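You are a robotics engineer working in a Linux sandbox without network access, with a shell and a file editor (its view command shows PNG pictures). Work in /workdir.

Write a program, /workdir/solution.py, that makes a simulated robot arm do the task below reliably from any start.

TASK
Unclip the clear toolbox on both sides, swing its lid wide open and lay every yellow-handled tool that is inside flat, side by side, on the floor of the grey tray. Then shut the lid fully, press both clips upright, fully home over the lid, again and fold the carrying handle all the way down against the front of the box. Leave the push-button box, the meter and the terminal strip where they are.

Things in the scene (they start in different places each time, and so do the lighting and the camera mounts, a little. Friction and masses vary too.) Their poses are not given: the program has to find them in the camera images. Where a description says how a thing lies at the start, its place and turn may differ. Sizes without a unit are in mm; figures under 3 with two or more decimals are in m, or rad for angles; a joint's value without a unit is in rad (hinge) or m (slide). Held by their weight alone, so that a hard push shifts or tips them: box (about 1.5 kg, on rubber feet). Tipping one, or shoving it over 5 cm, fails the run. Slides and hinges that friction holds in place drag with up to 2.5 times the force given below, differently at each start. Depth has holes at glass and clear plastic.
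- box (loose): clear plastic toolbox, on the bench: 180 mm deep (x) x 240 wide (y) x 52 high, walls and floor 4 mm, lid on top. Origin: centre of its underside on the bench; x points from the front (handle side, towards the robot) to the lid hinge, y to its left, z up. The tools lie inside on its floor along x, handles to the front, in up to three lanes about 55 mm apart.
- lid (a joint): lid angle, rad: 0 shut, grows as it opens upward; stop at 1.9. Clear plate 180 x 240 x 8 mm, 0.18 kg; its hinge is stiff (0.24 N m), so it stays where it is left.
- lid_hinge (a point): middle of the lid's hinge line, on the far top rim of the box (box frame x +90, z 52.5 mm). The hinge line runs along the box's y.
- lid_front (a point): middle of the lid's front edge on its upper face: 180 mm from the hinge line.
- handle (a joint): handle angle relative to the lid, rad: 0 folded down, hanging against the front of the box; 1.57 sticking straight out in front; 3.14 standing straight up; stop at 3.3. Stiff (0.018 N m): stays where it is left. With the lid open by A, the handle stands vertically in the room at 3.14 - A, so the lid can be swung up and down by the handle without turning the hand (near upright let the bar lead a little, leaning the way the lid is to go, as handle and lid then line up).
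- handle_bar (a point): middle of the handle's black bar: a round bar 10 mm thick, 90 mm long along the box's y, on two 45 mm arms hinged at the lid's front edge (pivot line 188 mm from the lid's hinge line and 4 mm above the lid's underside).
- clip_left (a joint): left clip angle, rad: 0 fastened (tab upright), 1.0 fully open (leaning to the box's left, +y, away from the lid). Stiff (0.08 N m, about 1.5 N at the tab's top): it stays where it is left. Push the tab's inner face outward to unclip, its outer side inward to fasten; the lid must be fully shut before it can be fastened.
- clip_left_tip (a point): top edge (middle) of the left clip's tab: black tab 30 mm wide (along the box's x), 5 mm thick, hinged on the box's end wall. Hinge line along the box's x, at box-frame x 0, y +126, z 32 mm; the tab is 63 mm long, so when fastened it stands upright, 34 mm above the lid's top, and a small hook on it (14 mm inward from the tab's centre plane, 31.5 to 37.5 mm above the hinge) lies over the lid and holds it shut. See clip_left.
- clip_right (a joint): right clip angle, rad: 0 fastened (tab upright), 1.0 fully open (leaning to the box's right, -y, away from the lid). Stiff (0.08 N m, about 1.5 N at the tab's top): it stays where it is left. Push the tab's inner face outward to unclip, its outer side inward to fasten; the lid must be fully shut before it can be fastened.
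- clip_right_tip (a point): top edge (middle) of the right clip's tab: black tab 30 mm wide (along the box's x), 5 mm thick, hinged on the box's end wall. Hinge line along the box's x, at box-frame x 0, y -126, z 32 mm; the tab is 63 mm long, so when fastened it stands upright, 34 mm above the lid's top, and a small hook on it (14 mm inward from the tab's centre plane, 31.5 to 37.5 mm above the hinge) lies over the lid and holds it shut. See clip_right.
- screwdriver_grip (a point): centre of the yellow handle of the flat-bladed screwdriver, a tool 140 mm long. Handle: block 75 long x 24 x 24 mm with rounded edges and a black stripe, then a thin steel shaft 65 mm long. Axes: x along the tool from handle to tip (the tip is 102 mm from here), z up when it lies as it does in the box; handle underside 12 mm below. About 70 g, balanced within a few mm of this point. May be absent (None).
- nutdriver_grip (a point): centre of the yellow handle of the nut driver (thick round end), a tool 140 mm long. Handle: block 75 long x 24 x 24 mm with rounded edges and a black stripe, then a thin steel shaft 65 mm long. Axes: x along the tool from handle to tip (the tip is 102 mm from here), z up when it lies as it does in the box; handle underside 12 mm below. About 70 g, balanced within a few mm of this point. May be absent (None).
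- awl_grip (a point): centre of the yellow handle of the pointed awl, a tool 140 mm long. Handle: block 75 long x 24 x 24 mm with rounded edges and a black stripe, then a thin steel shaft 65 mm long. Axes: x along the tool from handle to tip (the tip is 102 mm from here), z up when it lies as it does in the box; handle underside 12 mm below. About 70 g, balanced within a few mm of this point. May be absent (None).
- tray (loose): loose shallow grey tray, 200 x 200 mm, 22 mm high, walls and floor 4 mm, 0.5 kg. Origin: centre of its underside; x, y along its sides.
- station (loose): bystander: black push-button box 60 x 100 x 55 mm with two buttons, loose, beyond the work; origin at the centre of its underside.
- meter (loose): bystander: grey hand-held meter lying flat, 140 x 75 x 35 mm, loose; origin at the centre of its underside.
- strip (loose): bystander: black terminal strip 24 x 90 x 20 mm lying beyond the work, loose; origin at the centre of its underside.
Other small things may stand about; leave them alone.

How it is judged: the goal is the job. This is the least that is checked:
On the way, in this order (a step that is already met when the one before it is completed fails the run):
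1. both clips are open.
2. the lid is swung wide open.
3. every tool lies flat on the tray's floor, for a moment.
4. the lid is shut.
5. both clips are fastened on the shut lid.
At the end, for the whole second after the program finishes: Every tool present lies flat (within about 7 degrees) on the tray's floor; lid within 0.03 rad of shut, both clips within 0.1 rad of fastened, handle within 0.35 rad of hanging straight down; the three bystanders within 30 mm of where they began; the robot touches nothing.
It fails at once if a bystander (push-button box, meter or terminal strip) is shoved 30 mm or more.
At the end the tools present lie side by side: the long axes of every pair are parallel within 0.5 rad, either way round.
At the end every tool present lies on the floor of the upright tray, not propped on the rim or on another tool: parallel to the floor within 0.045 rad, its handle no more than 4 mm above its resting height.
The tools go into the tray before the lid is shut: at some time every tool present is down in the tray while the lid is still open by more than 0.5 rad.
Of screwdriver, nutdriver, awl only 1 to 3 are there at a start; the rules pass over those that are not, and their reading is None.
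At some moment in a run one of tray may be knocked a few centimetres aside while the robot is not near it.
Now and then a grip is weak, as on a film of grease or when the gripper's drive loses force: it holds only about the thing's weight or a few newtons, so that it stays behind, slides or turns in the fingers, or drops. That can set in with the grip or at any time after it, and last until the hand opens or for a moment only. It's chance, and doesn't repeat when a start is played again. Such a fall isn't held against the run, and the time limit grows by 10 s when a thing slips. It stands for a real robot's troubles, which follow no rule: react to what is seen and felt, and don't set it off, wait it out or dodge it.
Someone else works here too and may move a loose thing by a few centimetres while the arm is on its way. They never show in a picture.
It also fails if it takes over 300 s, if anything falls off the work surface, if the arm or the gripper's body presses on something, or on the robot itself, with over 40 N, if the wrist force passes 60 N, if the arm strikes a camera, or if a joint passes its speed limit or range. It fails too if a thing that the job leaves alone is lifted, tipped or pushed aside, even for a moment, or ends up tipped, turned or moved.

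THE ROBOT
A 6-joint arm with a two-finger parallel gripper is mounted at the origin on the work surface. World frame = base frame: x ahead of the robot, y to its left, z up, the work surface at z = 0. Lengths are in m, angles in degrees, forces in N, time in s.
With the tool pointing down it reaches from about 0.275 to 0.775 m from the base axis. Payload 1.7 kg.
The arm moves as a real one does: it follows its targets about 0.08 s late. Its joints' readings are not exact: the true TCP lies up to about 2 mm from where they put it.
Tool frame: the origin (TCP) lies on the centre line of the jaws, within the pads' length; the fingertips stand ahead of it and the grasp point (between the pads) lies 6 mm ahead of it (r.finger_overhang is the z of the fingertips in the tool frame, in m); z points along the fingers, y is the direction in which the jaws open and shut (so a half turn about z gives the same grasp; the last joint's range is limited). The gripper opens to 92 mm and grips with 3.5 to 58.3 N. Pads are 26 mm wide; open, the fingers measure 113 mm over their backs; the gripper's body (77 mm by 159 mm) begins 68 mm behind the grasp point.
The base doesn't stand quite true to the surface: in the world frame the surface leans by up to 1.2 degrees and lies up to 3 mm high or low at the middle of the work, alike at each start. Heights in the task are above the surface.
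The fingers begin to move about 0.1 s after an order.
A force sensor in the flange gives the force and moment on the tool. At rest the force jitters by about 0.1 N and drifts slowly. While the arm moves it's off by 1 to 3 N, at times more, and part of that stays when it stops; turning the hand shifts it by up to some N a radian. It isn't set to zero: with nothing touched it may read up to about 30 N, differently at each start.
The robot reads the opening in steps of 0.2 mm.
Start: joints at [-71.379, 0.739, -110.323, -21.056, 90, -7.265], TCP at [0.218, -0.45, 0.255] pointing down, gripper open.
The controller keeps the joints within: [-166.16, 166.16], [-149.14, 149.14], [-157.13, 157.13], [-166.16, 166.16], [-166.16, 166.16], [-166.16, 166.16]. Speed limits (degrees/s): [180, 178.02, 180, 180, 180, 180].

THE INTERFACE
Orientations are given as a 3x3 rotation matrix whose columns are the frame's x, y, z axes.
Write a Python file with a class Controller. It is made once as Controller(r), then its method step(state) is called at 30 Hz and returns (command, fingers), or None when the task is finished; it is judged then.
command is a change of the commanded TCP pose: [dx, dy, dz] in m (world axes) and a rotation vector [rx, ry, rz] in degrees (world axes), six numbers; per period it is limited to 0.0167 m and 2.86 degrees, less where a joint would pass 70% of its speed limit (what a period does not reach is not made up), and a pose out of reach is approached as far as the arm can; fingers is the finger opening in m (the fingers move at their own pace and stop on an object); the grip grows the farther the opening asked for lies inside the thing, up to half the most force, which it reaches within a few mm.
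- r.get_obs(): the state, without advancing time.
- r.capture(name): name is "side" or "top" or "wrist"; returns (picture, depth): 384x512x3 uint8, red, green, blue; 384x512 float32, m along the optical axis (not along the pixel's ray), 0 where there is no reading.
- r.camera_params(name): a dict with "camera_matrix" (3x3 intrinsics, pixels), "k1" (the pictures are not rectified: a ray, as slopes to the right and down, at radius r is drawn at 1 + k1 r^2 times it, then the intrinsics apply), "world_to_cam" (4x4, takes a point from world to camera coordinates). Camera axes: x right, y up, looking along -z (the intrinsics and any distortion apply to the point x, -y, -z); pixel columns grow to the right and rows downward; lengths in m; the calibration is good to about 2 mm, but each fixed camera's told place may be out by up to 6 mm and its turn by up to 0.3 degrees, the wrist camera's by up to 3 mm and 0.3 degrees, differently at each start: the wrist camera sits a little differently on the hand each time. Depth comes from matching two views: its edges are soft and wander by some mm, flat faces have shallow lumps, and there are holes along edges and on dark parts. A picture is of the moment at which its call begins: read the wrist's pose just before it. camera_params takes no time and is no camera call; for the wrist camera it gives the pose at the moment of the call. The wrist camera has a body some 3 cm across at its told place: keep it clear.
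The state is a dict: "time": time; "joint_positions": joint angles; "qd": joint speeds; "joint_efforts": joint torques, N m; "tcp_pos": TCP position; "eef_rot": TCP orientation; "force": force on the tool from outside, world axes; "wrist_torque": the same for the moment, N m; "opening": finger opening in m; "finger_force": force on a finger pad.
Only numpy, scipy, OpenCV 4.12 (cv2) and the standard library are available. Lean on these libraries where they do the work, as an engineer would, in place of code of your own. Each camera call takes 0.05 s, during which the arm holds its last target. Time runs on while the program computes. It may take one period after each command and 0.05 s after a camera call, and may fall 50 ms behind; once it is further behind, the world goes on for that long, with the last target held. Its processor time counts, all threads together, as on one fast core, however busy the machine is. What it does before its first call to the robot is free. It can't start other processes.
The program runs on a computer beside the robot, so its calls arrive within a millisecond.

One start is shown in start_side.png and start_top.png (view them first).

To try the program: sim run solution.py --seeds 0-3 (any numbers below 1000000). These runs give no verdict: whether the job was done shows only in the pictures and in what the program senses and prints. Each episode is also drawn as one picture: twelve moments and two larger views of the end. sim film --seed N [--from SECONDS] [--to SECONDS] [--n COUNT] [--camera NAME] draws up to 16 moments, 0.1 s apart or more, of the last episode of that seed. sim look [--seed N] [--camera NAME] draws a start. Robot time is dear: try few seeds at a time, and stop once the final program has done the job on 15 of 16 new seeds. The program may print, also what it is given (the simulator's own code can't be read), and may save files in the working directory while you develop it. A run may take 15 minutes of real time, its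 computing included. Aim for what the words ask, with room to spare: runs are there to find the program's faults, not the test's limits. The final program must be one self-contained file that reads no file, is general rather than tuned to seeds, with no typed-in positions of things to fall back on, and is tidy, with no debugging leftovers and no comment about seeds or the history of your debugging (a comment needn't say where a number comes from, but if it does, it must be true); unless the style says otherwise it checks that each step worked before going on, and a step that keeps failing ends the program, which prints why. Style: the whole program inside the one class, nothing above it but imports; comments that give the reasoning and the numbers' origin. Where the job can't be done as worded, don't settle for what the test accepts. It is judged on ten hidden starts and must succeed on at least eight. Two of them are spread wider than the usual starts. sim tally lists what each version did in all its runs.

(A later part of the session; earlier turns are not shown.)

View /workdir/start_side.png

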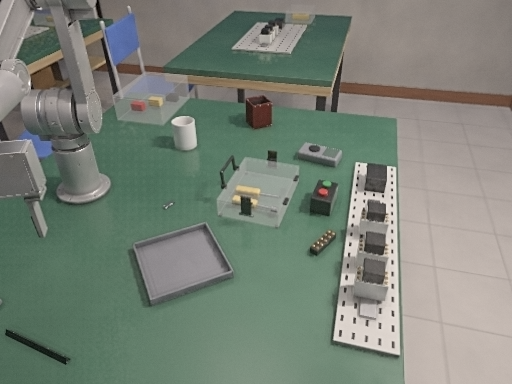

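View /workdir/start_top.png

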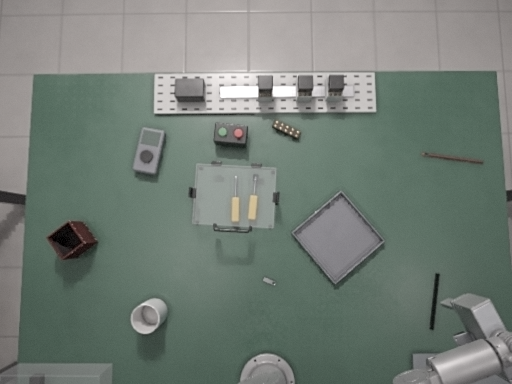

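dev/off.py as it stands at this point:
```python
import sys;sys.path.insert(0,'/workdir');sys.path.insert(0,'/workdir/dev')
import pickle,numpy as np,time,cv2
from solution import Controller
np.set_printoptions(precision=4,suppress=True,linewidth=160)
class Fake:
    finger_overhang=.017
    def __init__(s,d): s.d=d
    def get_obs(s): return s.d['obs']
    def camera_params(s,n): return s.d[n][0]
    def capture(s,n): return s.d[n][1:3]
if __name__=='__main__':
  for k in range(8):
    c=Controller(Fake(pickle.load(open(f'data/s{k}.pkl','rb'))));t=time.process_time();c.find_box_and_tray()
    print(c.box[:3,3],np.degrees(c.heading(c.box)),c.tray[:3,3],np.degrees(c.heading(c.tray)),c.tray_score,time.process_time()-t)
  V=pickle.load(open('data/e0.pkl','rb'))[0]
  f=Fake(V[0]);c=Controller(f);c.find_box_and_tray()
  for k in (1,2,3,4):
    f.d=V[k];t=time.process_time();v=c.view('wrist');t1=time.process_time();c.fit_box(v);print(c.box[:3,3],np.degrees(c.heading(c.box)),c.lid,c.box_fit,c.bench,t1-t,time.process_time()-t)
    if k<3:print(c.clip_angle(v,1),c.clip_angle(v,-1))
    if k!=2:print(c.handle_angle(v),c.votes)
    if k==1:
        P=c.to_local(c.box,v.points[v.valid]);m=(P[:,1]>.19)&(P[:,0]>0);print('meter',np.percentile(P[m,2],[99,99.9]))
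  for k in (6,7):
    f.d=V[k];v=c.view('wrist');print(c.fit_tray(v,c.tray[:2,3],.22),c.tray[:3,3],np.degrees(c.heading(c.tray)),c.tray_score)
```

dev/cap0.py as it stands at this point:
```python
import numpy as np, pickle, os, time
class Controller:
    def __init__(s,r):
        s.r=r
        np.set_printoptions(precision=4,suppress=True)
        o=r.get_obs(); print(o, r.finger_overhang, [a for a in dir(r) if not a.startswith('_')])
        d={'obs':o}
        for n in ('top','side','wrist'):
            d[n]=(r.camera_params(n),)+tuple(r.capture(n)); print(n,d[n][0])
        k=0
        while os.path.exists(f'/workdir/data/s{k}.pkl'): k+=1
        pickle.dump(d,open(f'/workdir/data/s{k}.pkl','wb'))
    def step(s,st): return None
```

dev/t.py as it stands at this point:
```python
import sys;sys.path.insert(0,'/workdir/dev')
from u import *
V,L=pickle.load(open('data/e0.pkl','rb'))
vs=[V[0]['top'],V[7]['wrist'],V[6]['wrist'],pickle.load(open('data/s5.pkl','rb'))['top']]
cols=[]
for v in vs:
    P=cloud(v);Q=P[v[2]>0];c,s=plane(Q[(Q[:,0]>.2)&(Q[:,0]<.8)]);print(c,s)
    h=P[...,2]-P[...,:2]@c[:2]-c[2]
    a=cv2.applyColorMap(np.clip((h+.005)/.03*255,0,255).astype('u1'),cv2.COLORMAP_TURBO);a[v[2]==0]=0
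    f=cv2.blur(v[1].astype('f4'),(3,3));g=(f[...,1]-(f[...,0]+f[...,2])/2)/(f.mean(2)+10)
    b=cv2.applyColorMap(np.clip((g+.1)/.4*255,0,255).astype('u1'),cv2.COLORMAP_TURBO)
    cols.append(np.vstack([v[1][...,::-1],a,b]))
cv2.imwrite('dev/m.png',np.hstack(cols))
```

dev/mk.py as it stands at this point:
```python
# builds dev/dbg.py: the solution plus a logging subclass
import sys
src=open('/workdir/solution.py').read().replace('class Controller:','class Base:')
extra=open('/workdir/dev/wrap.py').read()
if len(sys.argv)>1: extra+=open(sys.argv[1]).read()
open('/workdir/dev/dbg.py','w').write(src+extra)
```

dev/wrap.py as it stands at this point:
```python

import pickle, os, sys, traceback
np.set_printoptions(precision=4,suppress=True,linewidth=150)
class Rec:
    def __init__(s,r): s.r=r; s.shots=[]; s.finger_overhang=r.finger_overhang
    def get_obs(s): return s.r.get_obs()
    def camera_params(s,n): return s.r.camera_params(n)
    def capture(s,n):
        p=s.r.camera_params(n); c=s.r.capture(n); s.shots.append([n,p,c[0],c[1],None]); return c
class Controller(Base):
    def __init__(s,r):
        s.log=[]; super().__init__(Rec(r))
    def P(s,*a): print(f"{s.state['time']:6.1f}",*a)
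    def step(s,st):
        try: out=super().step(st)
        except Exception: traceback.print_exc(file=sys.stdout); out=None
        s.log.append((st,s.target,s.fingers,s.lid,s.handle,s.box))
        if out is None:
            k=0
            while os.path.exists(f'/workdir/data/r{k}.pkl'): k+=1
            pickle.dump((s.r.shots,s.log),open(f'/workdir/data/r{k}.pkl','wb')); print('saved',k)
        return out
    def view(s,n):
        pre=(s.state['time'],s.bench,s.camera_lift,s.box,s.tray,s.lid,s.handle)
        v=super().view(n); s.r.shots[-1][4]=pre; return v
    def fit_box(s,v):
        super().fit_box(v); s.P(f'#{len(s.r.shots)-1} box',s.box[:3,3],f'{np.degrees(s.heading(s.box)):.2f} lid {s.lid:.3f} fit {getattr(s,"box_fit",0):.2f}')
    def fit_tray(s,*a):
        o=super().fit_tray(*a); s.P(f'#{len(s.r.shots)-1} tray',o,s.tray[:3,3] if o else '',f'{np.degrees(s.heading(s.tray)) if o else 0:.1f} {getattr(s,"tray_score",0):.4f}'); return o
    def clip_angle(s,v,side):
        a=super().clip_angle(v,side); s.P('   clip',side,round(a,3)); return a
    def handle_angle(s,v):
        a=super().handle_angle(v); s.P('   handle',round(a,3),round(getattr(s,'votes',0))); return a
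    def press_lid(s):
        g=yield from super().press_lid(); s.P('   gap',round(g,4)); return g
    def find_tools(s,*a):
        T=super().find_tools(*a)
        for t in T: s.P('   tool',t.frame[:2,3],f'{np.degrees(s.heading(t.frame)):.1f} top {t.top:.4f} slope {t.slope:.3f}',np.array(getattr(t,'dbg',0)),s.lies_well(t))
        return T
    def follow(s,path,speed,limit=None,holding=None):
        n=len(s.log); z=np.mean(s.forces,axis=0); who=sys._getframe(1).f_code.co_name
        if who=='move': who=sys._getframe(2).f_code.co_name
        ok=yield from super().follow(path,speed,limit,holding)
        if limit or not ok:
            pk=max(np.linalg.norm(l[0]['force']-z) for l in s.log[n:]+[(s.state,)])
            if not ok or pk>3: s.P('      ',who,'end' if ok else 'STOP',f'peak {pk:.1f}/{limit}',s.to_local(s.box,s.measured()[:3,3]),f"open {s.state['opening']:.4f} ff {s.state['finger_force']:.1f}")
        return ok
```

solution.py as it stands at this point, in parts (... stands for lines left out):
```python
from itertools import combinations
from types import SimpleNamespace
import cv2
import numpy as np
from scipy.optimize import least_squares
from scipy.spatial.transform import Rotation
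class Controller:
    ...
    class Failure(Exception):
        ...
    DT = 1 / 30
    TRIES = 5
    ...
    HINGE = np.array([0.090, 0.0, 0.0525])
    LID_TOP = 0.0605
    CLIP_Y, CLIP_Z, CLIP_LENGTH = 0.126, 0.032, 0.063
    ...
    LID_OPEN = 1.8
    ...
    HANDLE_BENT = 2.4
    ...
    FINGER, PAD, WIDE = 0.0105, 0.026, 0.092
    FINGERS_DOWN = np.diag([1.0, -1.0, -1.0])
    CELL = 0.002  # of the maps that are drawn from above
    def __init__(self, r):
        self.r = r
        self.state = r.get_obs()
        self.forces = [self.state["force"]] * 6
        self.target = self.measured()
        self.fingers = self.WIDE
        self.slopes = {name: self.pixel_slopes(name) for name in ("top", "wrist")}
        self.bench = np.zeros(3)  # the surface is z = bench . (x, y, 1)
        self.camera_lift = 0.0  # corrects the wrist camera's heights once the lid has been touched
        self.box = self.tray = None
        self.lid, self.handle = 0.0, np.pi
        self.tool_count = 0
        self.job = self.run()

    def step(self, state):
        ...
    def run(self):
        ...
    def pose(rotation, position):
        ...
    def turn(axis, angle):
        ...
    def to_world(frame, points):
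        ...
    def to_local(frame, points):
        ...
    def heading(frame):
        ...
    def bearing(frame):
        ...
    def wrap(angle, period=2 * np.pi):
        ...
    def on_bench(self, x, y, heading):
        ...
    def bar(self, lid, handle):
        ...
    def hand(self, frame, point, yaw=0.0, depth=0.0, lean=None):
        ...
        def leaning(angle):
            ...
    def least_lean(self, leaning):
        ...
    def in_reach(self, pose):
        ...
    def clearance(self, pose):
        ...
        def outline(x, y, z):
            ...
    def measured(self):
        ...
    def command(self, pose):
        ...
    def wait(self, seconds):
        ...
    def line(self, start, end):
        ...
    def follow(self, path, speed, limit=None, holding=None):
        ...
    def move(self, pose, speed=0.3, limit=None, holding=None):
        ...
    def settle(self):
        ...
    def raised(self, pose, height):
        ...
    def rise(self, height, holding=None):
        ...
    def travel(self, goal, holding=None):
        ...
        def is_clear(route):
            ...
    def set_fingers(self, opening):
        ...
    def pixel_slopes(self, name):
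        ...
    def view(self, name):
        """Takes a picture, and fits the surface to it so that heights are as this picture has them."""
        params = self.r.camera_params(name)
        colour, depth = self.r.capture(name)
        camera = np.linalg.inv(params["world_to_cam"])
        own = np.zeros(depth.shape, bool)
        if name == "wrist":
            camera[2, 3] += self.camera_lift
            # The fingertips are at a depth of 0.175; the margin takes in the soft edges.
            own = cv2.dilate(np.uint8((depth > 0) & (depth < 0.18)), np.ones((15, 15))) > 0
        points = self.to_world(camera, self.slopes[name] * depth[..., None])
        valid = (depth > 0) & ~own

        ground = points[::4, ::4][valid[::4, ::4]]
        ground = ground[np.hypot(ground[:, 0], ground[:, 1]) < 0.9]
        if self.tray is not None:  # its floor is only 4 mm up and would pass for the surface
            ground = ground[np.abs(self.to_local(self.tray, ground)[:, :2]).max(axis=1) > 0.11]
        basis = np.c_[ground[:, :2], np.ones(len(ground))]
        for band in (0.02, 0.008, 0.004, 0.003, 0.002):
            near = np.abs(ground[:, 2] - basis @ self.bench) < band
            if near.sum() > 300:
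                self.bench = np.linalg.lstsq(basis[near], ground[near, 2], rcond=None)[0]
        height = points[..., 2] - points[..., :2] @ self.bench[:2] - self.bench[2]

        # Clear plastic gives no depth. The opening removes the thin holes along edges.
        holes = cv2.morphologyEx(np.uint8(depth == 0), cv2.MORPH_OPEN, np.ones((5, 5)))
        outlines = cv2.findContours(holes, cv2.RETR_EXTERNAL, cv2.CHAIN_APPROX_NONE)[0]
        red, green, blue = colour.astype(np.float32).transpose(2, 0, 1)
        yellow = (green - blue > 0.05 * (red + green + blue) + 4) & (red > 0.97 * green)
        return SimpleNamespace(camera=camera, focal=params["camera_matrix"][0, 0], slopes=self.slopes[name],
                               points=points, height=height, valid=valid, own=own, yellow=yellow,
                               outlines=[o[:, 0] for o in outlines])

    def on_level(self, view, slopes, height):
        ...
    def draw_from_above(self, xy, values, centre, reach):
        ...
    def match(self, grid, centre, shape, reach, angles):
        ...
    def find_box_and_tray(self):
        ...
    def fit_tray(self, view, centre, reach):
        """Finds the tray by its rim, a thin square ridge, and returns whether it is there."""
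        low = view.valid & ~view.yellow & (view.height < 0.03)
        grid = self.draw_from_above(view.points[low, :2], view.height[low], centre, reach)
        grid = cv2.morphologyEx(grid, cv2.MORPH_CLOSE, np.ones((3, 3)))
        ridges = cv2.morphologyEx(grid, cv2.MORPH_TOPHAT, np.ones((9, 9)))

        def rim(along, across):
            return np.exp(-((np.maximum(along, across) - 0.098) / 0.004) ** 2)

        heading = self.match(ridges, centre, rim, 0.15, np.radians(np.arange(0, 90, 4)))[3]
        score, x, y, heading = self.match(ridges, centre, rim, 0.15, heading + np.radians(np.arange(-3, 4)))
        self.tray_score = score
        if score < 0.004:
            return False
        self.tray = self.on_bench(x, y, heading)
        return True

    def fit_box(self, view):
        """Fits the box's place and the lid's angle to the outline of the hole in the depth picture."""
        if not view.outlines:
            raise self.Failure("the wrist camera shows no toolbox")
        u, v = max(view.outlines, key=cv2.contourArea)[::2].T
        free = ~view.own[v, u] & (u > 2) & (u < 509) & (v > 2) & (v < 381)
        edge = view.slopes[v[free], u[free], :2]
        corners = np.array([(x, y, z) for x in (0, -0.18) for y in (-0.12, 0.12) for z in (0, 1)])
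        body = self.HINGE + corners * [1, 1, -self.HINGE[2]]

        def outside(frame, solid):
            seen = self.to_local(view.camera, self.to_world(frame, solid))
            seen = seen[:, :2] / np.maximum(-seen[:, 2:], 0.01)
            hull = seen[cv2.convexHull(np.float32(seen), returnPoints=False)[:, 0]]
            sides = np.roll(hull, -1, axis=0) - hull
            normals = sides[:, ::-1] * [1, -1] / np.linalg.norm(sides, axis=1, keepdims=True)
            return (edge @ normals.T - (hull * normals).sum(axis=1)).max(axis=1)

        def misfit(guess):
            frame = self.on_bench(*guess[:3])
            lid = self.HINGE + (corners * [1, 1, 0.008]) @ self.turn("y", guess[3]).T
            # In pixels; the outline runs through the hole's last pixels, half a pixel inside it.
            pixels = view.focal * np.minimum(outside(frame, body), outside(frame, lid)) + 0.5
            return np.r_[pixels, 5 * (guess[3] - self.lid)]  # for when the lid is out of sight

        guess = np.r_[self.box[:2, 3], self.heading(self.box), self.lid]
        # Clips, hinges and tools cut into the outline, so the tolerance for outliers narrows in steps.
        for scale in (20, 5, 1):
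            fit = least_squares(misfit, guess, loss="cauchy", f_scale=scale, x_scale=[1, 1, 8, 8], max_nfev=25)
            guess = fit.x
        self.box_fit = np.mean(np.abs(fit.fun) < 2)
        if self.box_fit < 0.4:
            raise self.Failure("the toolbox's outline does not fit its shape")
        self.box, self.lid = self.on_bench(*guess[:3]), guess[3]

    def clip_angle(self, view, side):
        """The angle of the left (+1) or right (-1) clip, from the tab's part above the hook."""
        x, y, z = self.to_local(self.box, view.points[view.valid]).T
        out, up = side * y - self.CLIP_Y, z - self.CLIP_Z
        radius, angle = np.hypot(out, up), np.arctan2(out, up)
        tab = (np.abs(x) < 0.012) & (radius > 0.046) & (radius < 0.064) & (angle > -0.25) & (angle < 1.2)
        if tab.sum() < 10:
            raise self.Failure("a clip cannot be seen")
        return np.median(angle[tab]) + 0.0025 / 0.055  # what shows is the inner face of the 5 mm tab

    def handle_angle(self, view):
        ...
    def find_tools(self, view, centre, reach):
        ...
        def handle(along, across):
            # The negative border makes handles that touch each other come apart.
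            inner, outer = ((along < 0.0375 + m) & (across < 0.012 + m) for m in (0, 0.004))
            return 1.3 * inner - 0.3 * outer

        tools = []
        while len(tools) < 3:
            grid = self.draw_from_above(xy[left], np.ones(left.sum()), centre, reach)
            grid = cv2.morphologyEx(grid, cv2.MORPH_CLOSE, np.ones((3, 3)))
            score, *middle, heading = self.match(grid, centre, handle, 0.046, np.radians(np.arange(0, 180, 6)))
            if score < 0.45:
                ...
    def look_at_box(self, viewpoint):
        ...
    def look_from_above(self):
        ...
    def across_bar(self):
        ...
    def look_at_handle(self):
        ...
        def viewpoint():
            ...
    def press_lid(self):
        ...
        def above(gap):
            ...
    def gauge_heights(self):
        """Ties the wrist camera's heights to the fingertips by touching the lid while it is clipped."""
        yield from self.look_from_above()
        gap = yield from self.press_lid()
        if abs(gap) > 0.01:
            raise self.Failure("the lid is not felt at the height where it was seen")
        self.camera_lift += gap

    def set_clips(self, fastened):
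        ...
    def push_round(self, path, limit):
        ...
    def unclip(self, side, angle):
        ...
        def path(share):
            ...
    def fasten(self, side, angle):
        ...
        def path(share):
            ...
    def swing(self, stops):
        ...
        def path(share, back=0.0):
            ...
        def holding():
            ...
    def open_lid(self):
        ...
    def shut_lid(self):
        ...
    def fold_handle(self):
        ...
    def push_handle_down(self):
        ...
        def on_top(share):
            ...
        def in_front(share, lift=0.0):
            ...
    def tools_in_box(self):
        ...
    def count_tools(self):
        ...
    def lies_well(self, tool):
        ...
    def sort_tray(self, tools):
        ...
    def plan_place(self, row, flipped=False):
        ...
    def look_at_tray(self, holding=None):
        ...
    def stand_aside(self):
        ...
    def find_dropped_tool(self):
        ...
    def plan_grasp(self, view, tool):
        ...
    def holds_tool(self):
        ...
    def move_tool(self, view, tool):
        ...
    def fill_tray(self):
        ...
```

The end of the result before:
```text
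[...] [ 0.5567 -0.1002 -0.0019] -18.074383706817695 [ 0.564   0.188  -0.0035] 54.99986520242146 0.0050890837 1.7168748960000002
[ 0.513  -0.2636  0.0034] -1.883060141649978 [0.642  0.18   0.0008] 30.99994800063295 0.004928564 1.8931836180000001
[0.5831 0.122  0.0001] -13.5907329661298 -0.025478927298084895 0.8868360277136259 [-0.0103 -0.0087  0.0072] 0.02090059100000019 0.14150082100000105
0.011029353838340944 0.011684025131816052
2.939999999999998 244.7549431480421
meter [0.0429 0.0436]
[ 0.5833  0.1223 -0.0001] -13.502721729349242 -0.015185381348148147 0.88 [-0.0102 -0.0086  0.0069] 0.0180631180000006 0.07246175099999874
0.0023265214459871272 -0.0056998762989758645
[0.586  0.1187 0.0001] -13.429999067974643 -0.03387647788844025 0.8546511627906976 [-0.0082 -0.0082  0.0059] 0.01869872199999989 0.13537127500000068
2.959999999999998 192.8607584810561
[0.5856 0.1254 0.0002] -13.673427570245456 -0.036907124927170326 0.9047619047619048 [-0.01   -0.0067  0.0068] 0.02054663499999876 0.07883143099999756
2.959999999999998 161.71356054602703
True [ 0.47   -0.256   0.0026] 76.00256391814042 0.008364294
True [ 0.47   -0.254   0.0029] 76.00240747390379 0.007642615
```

```bash
cd /workdir; python3 - <<'E'
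import re
s=open('solution.py').read()
old=s[s.index('        low = view.valid & ~view.yellow'):s.index('        self.tray_score')]
new='''        seen = view.valid & ~view.yellow
        height = np.where(seen, np.clip(view.height, 0, 0.022), 0).astype(np.float32)
        height = cv2.medianBlur(height, 3)
        grid = self.draw_from_above(view.points[seen, :2], height[seen], centre, reach)
        grid = cv2.morphologyEx(grid, cv2.MORPH_CLOSE, np.ones((3, 3)))
        ridges = cv2.morphologyEx(grid, cv2.MORPH_TOPHAT, np.ones((11, 11)))  # drops anything 22 mm wide

        def rim(along, across):
            off = (np.maximum(along, across) - 0.098) / 0.006
            return (1 - off ** 2) * np.exp(-off ** 2 / 2)  # a ridge counts only with low ground on both sides

        heading = self.match(ridges, centre, rim, 0.16, np.radians(np.arange(0, 90, 5)))[3]
        score, x, y, heading = self.match(ridges, centre, rim, 0.16, heading + np.radians(np.arange(-2, 3)))
'''
s=s.replace(old,new).replace('if score < 0.004','if score < 0.002')
open('solution.py','w').write(s)
E
cat > dev/t.py <<'E'
from off import *
ims=[]
for k in range(8):
    c=Controller(Fake(pickle.load(open(f'data/s{k}.pkl','rb'))))
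    m=c.match
    def mm(g,*a):
        global G,A;G=g;A=a;return m(g,*a)
    c.match=mm;c.find_box_and_tray()
    g=G.copy();i,j=((c.tray[:2,3]-A[0])/.002+len(g)//2).astype(int);g[max(i-70,0):i+70,max(j-70,0):j+70]=0
    print(c.tray[:3,3],c.tray_score,m(g,*A[:3],np.radians(np.arange(0,90,5)))[0])
    ims.append(np.clip(G[::-1,::-1]/.015*255,0,255).astype('u1'))
cv2.imwrite('dev/m.png',np.vstack([np.hstack(ims[:3]),np.hstack(ims[3:6])]))
V=pickle.load(open('data/e0.pkl','rb'))[0]
f=Fake(V[0]);c=Controller(f);c.find_box_and_tray()
for k in (1,2,3,4):
    f.d=V[k];v=c.view('wrist');b=c.bench.copy()
    for dz in (0,-.001,-.002,-.003):
        c.bench=b+[0,0,dz];c.fit_box(v);print(k,dz,c.box[:3,3],c.lid,c.box_fit)
E
OMP_NUM_THREADS=1 python3 dev/t.py
```

View /workdir/dev/m.png

```text
[ 0.648  -0.26    0.0014] 0.0045452993 0.0029757253
[ 0.586  -0.168   0.0115] 0.0037153985 0.0032679634
[ 0.482  -0.258   0.0048] 0.0041354285 0.002964443
[ 0.526  -0.21    0.0007] 0.0046204072 0.0032979653
[ 0.534  -0.198   0.0014] 0.0037354382 0.0035938132
[ 0.44   -0.12    0.0062] 0.00414266 0.0037294729
[ 0.564   0.188  -0.0035] 0.0046352926 0.0025895417
[0.642  0.18   0.0008] 0.004302461 0.0027884718
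1 0 [0.5831 0.122  0.0001] -0.02548144406286141 0.8868360277136259
1 -0.001 [ 0.5833  0.1219 -0.0009] -0.016484020267394667 0.8868360277136259
1 -0.002 [ 0.5834  0.1219 -0.0019] -0.00742760776413772 0.8868360277136259
1 -0.003 [ 0.5836  0.1218 -0.0029] 0.0015987414262111947 0.8868360277136259
2 0 [ 0.5833  0.1223 -0.0001] -0.015184622754651865 0.88
2 -0.001 [ 0.5834  0.1222 -0.0011] -0.007478256533036252 0.884
2 -0.002 [ 0.5835  0.1222 -0.0021] 0.0005312743902897935 0.884
2 -0.003 [ 0.5837  0.1221 -0.0031] 0.008619985753014769 0.886
3 0 [0.586  0.1187 0.0001] -0.03386246355926406 0.8546511627906976
3 -0.001 [ 0.5862  0.1188 -0.0009] -0.021232284404877663 0.8546511627906976
3 -0.002 [ 0.5865  0.119  -0.0019] -0.00738224983730207 0.8575581395348837
3 -0.003 [ 0.5868  0.1192 -0.003 ] 0.0061125122613655426 0.8575581395348837
4 0 [0.5859 0.1267 0.0002] -0.0956677708789275 0.9081632653061225
4 -0.001 [ 0.5857  0.125  -0.0008] -0.02144613483729044 0.9047619047619048
4 -0.002 [ 0.5858  0.1246 -0.0018] -0.006831696349206163 0.9047619047619048
4 -0.003 [ 0.586   0.1242 -0.0028] 0.007889822042269337 0.9047619047619048
```

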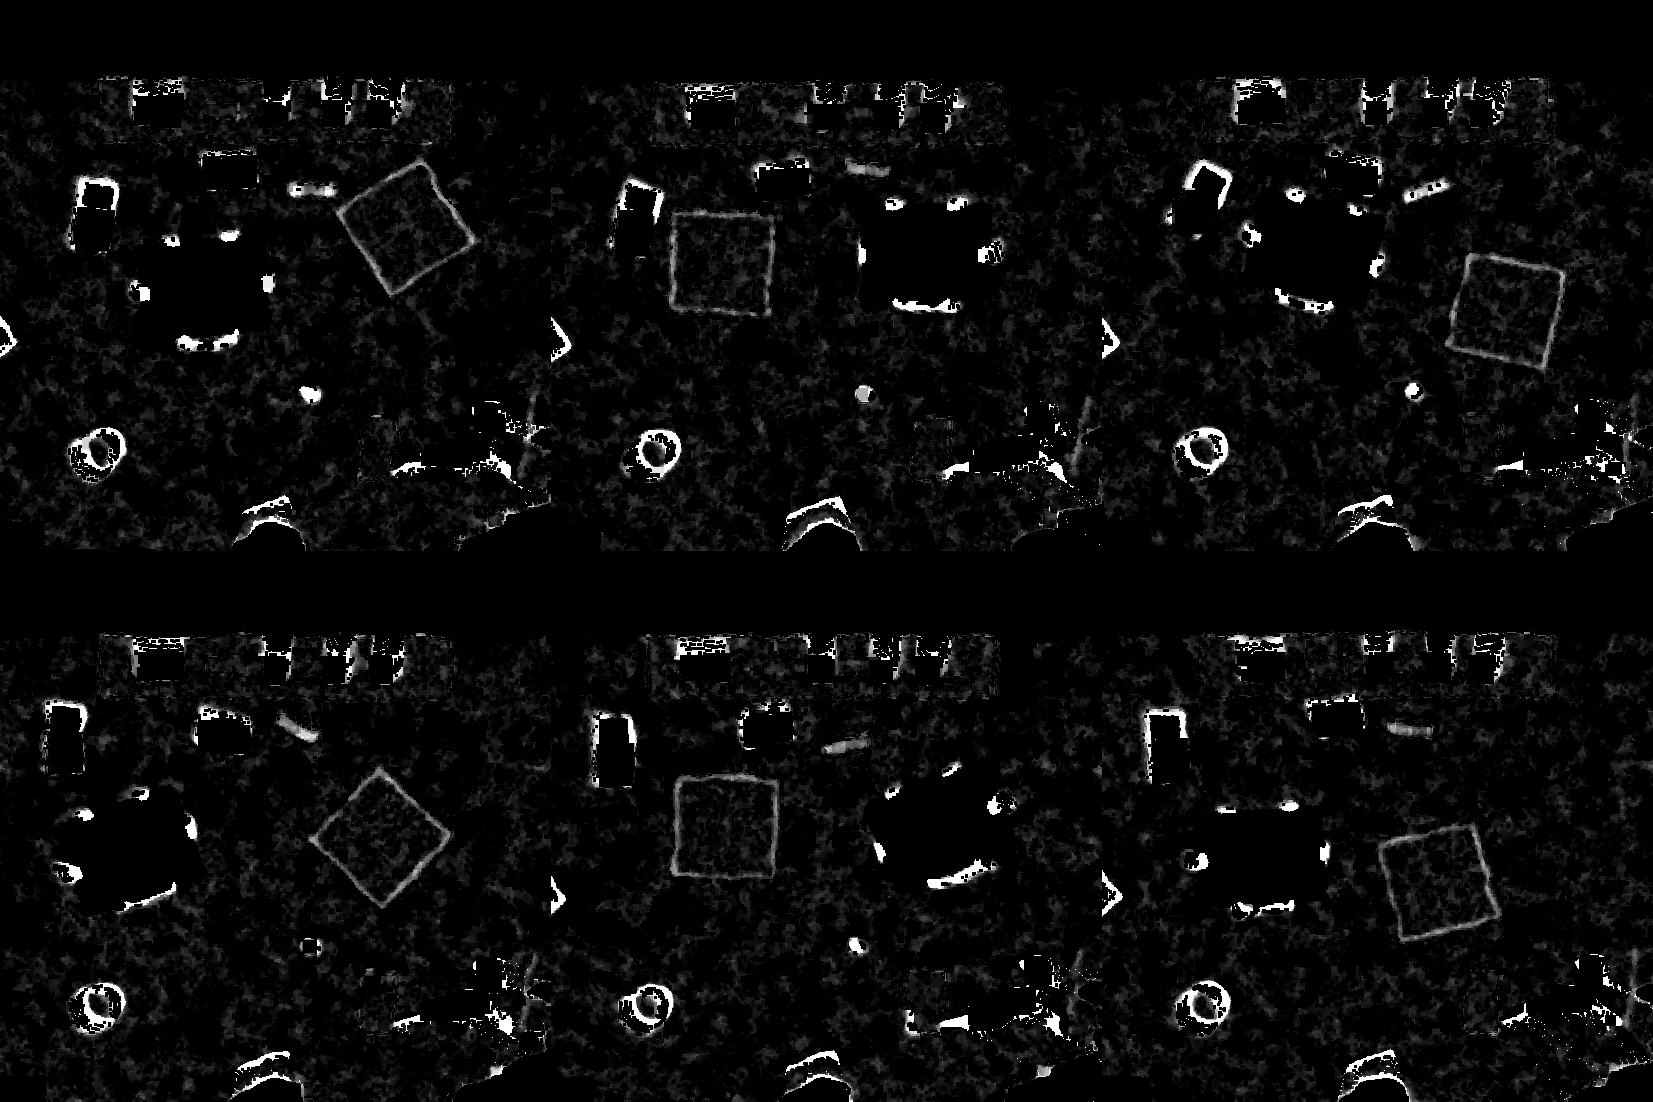

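```bash
cd /workdir; python3 - <<'E'
s=open('solution.py').read()
def rep(a,b,n=1):
    global s
    assert s.count(a)>=1,a
    s=s.replace(a,b)
rep('''np.ones((11, 11)))  # drops anything 22 mm wide
''','''np.ones((11, 11)))  # drops anything 22 mm wide
        # The top camera blurs the rim down to some 6 mm; a taller ridge must not count for more.
        ridges = np.minimum(ridges / 0.005, 1)
''')
rep('if score < 0.002','if score < 0.45')
rep('''        self.camera_lift = 0.0  # corrects the wrist camera's heights once the lid has been touched
''','''        self.depth_scale, self.camera_lift = 1.0, 0.0  # the wrist camera's errors, see gauge_heights
''')
rep('''            camera[2, 3] += self.camera_lift
''','''            camera[2, 3] += self.camera_lift
            depth = depth * self.depth_scale
''')
rep('''    def fit_box(self, view):
        """Fits the box's place and the lid's angle to the outline of the hole in the depth picture."""
''','''    def fit_box(self, view, gauge=False):
        """Fits the box's place and the lid's angle to the outline of the hole in the depth picture.

        With `gauge`, the lid is known to be shut and the depth's scale is fitted instead.
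        """
''')
old=s[s.index('        def misfit(guess):'):s.index('    def clip_angle')]
rep(old,'''        drop = self.to_local(self.box, view.camera[:3, 3])[2]

        def misfit(guess):
            lid_angle, stretch = (0.0, guess[3]) if gauge else (guess[3], 0.0)
            frame = self.on_bench(*guess[:3])
            frame[2, 3] -= stretch * drop
            lid = self.HINGE + (corners * [1, 1, 0.008]) @ self.turn("y", lid_angle).T
            # In pixels; the outline runs through the hole's last pixels, half a pixel inside it.
            pixels = view.focal * np.minimum(outside(frame, body), outside(frame, lid)) + 0.5
            return np.r_[pixels, 5 * (lid_angle - self.lid)]  # for when the lid is out of sight

        guess = np.r_[self.box[:2, 3], self.heading(self.box), 0.0 if gauge else np.clip(self.lid, 0, 1.9)]
        bounds = [-np.inf] * 3 + [-0.03], [np.inf] * 3 + [1.95]
        # Clips, hinges and tools cut into the outline, so the tolerance for outliers narrows in steps.
        for scale in (20, 5, 1):
            fit = least_squares(misfit, guess, bounds=bounds, loss="cauchy", f_scale=scale,
                                x_scale=[1, 1, 8, 8], max_nfev=25)
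            guess = fit.x
        self.box_fit = np.mean(np.abs(fit.fun) < 2)
        if self.box_fit < 0.4:
            raise self.Failure("the toolbox's outline does not fit its shape")
        self.box = self.on_bench(*guess[:3])
        if gauge:
            self.depth_scale *= 1 + guess[3]
        else:
            self.lid = max(guess[3], 0.0)

''')
rep('''        """Ties the wrist camera's heights to the fingertips by touching the lid while it is clipped."""
        yield from self.look_from_above()
''','''        """Trues the wrist camera on the clipped lid: its scale by the lid's size, its height by touch."""
        self.fit_box((yield from self.look_from_above()), gauge=True)
        self.fit_box(self.view("wrist"))
''')
open('solution.py','w').write(s)
s=open('dev/wrap.py').read()
rep('''    def fit_box(s,v):
        super().fit_box(v);''','''    def fit_box(s,v,gauge=False):
        super().fit_box(v,gauge)
        if gauge: s.P('scale',s.depth_scale)
       ''')
rep("s.lid,s.handle)\n        v=","s.lid,s.handle,s.depth_scale)\n        v=")
open('dev/wrap.py','w').write(s)
E
OMP_NUM_THREADS=1 python3 dev/t.py | head -8; python3 dev/mk.py; time sim run dev/dbg.py --seeds 2
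```

```text
[ 0.648  -0.26    0.0014] 0.67400193 0.17968722
[0.574  0.21   0.0086] 0.57524544 0.15792027
[ 0.482  -0.258   0.0048] 0.6290364 0.15564694
[ 0.526  -0.21    0.0007] 0.7018817 0.15687935
[0.548  0.202  0.0016] 0.61599225 0.15979958
[ 0.44   -0.122   0.0063] 0.6424574 0.17765997
[ 0.566   0.188  -0.0035] 0.7192216 0.16538663
[0.642  0.18   0.0008] 0.6894395 0.17092411
seed 2: ran (66.33 s, 0.51 s of it while the program computed)
  peaks (forces smoothed over 0.04 s; joint_speed as a share of its limit): {'wrist_N': 16.38, 'joint_speed': 0.4}; upsets: ['tray knocked at 50.4 s']
  printed:
       0.0 #0 tray True [ 0.482  -0.258   0.0048] 77.0 0.6290
       3.9 #1 box [0.5832 0.1221 0.0001] -13.52 lid 0.000 fit 0.88
       3.9 scale 1.007994782282735
       3.9 #1 box [0.5837 0.1219 0.0001] -13.56 lid 0.000 fit 0.88
       3.9 #2 box [ 0.5837  0.1219 -0.0027] -13.57 lid 0.000 fit 0.88
       7.7        press_lid STOP peak 11.3/9 [-0.0493  0.0001  0.0629] open 0.0005 ff 5.1
       8.6    gap 0.0024
      10.0 #3 box [ 0.5835  0.1219 -0.0002] -13.52 lid 0.000 fit 0.89
      10.0    clip 1 0.015
      10.0    clip -1 0.022
      15.6        push_round STOP peak 16.6/7 [0.0003 0.1601 0.0633] open 0.0005 ff 7.2
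      18.5 #4 box [ 0.5836  0.122  -0.0002] -13.55 lid 0.000 fit 0.93
      18.5    clip 1 1.002
      18.5    clip -1 0.02
      24.2        push_round STOP peak 16.1/7 [ 0.0009 -0.1602  0.0617] open 0.0005 ff 7.3
      27.2 #5 box [ 0.5838  0.1218 -0.0002] -13.54 lid 0.004 fit 0.98
      27.2    clip 1 0.998
      27.2    clip -1 1.002
      29.6 #6 box [ 0.587   0.1184 -0.0001] -13.38 lid 0.003 fit 0.93
      29.6    handle 2.84 511
      34.2        swing STOP peak 6.4/14 [-0.0951 -0.0001  0.1578] open 0.0066 ff 0.0
      36.8 #7 box [ 0.5865  0.1189 -0.0005] -13.53 lid 0.147 fit 0.96
      36.8    handle 2.78 448
      41.5        swing STOP peak 7.2/14 [-0.0787 -0.0002  0.1826] open 0.0066 ff 0.0
      44.1 #8 box [ 0.5866  0.1189 -0.0006] -13.57 lid 0.280 fit 0.90
      44.1    handle 2.76 461
      48.8        swing STOP peak 6.8/14 [-0.0571 -0.0001  0.2071] open 0.0066 ff 0.0
      51.3 #9 box [ 0.587   0.1189 -0.0007] -13.55 lid 0.411 fit 0.75
      51.3    handle 2.8 545
      55.9        swing STOP peak 7.4/14 [-0.0339 -0.0002  0.2226] open 0.0066 ff 0.0
      59.1 #10 box [ 0.5869  0.1189 -0.0008] -13.66 lid 0.559 fit 0.76
      59.1    handle 2.82 646
      63.8        swing STOP peak 6.4/14 [-0.0294  0.0004  0.2189] open 0.0068 ff 0.0
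    Stopped at 65 s: the lid will not swing open
    saved 0
seed 2 drawn, picture: /workdir/pics/film_10_2.png
1 run

real	2m48.879s
user	0m0.043s
sys	0m0.026s
```

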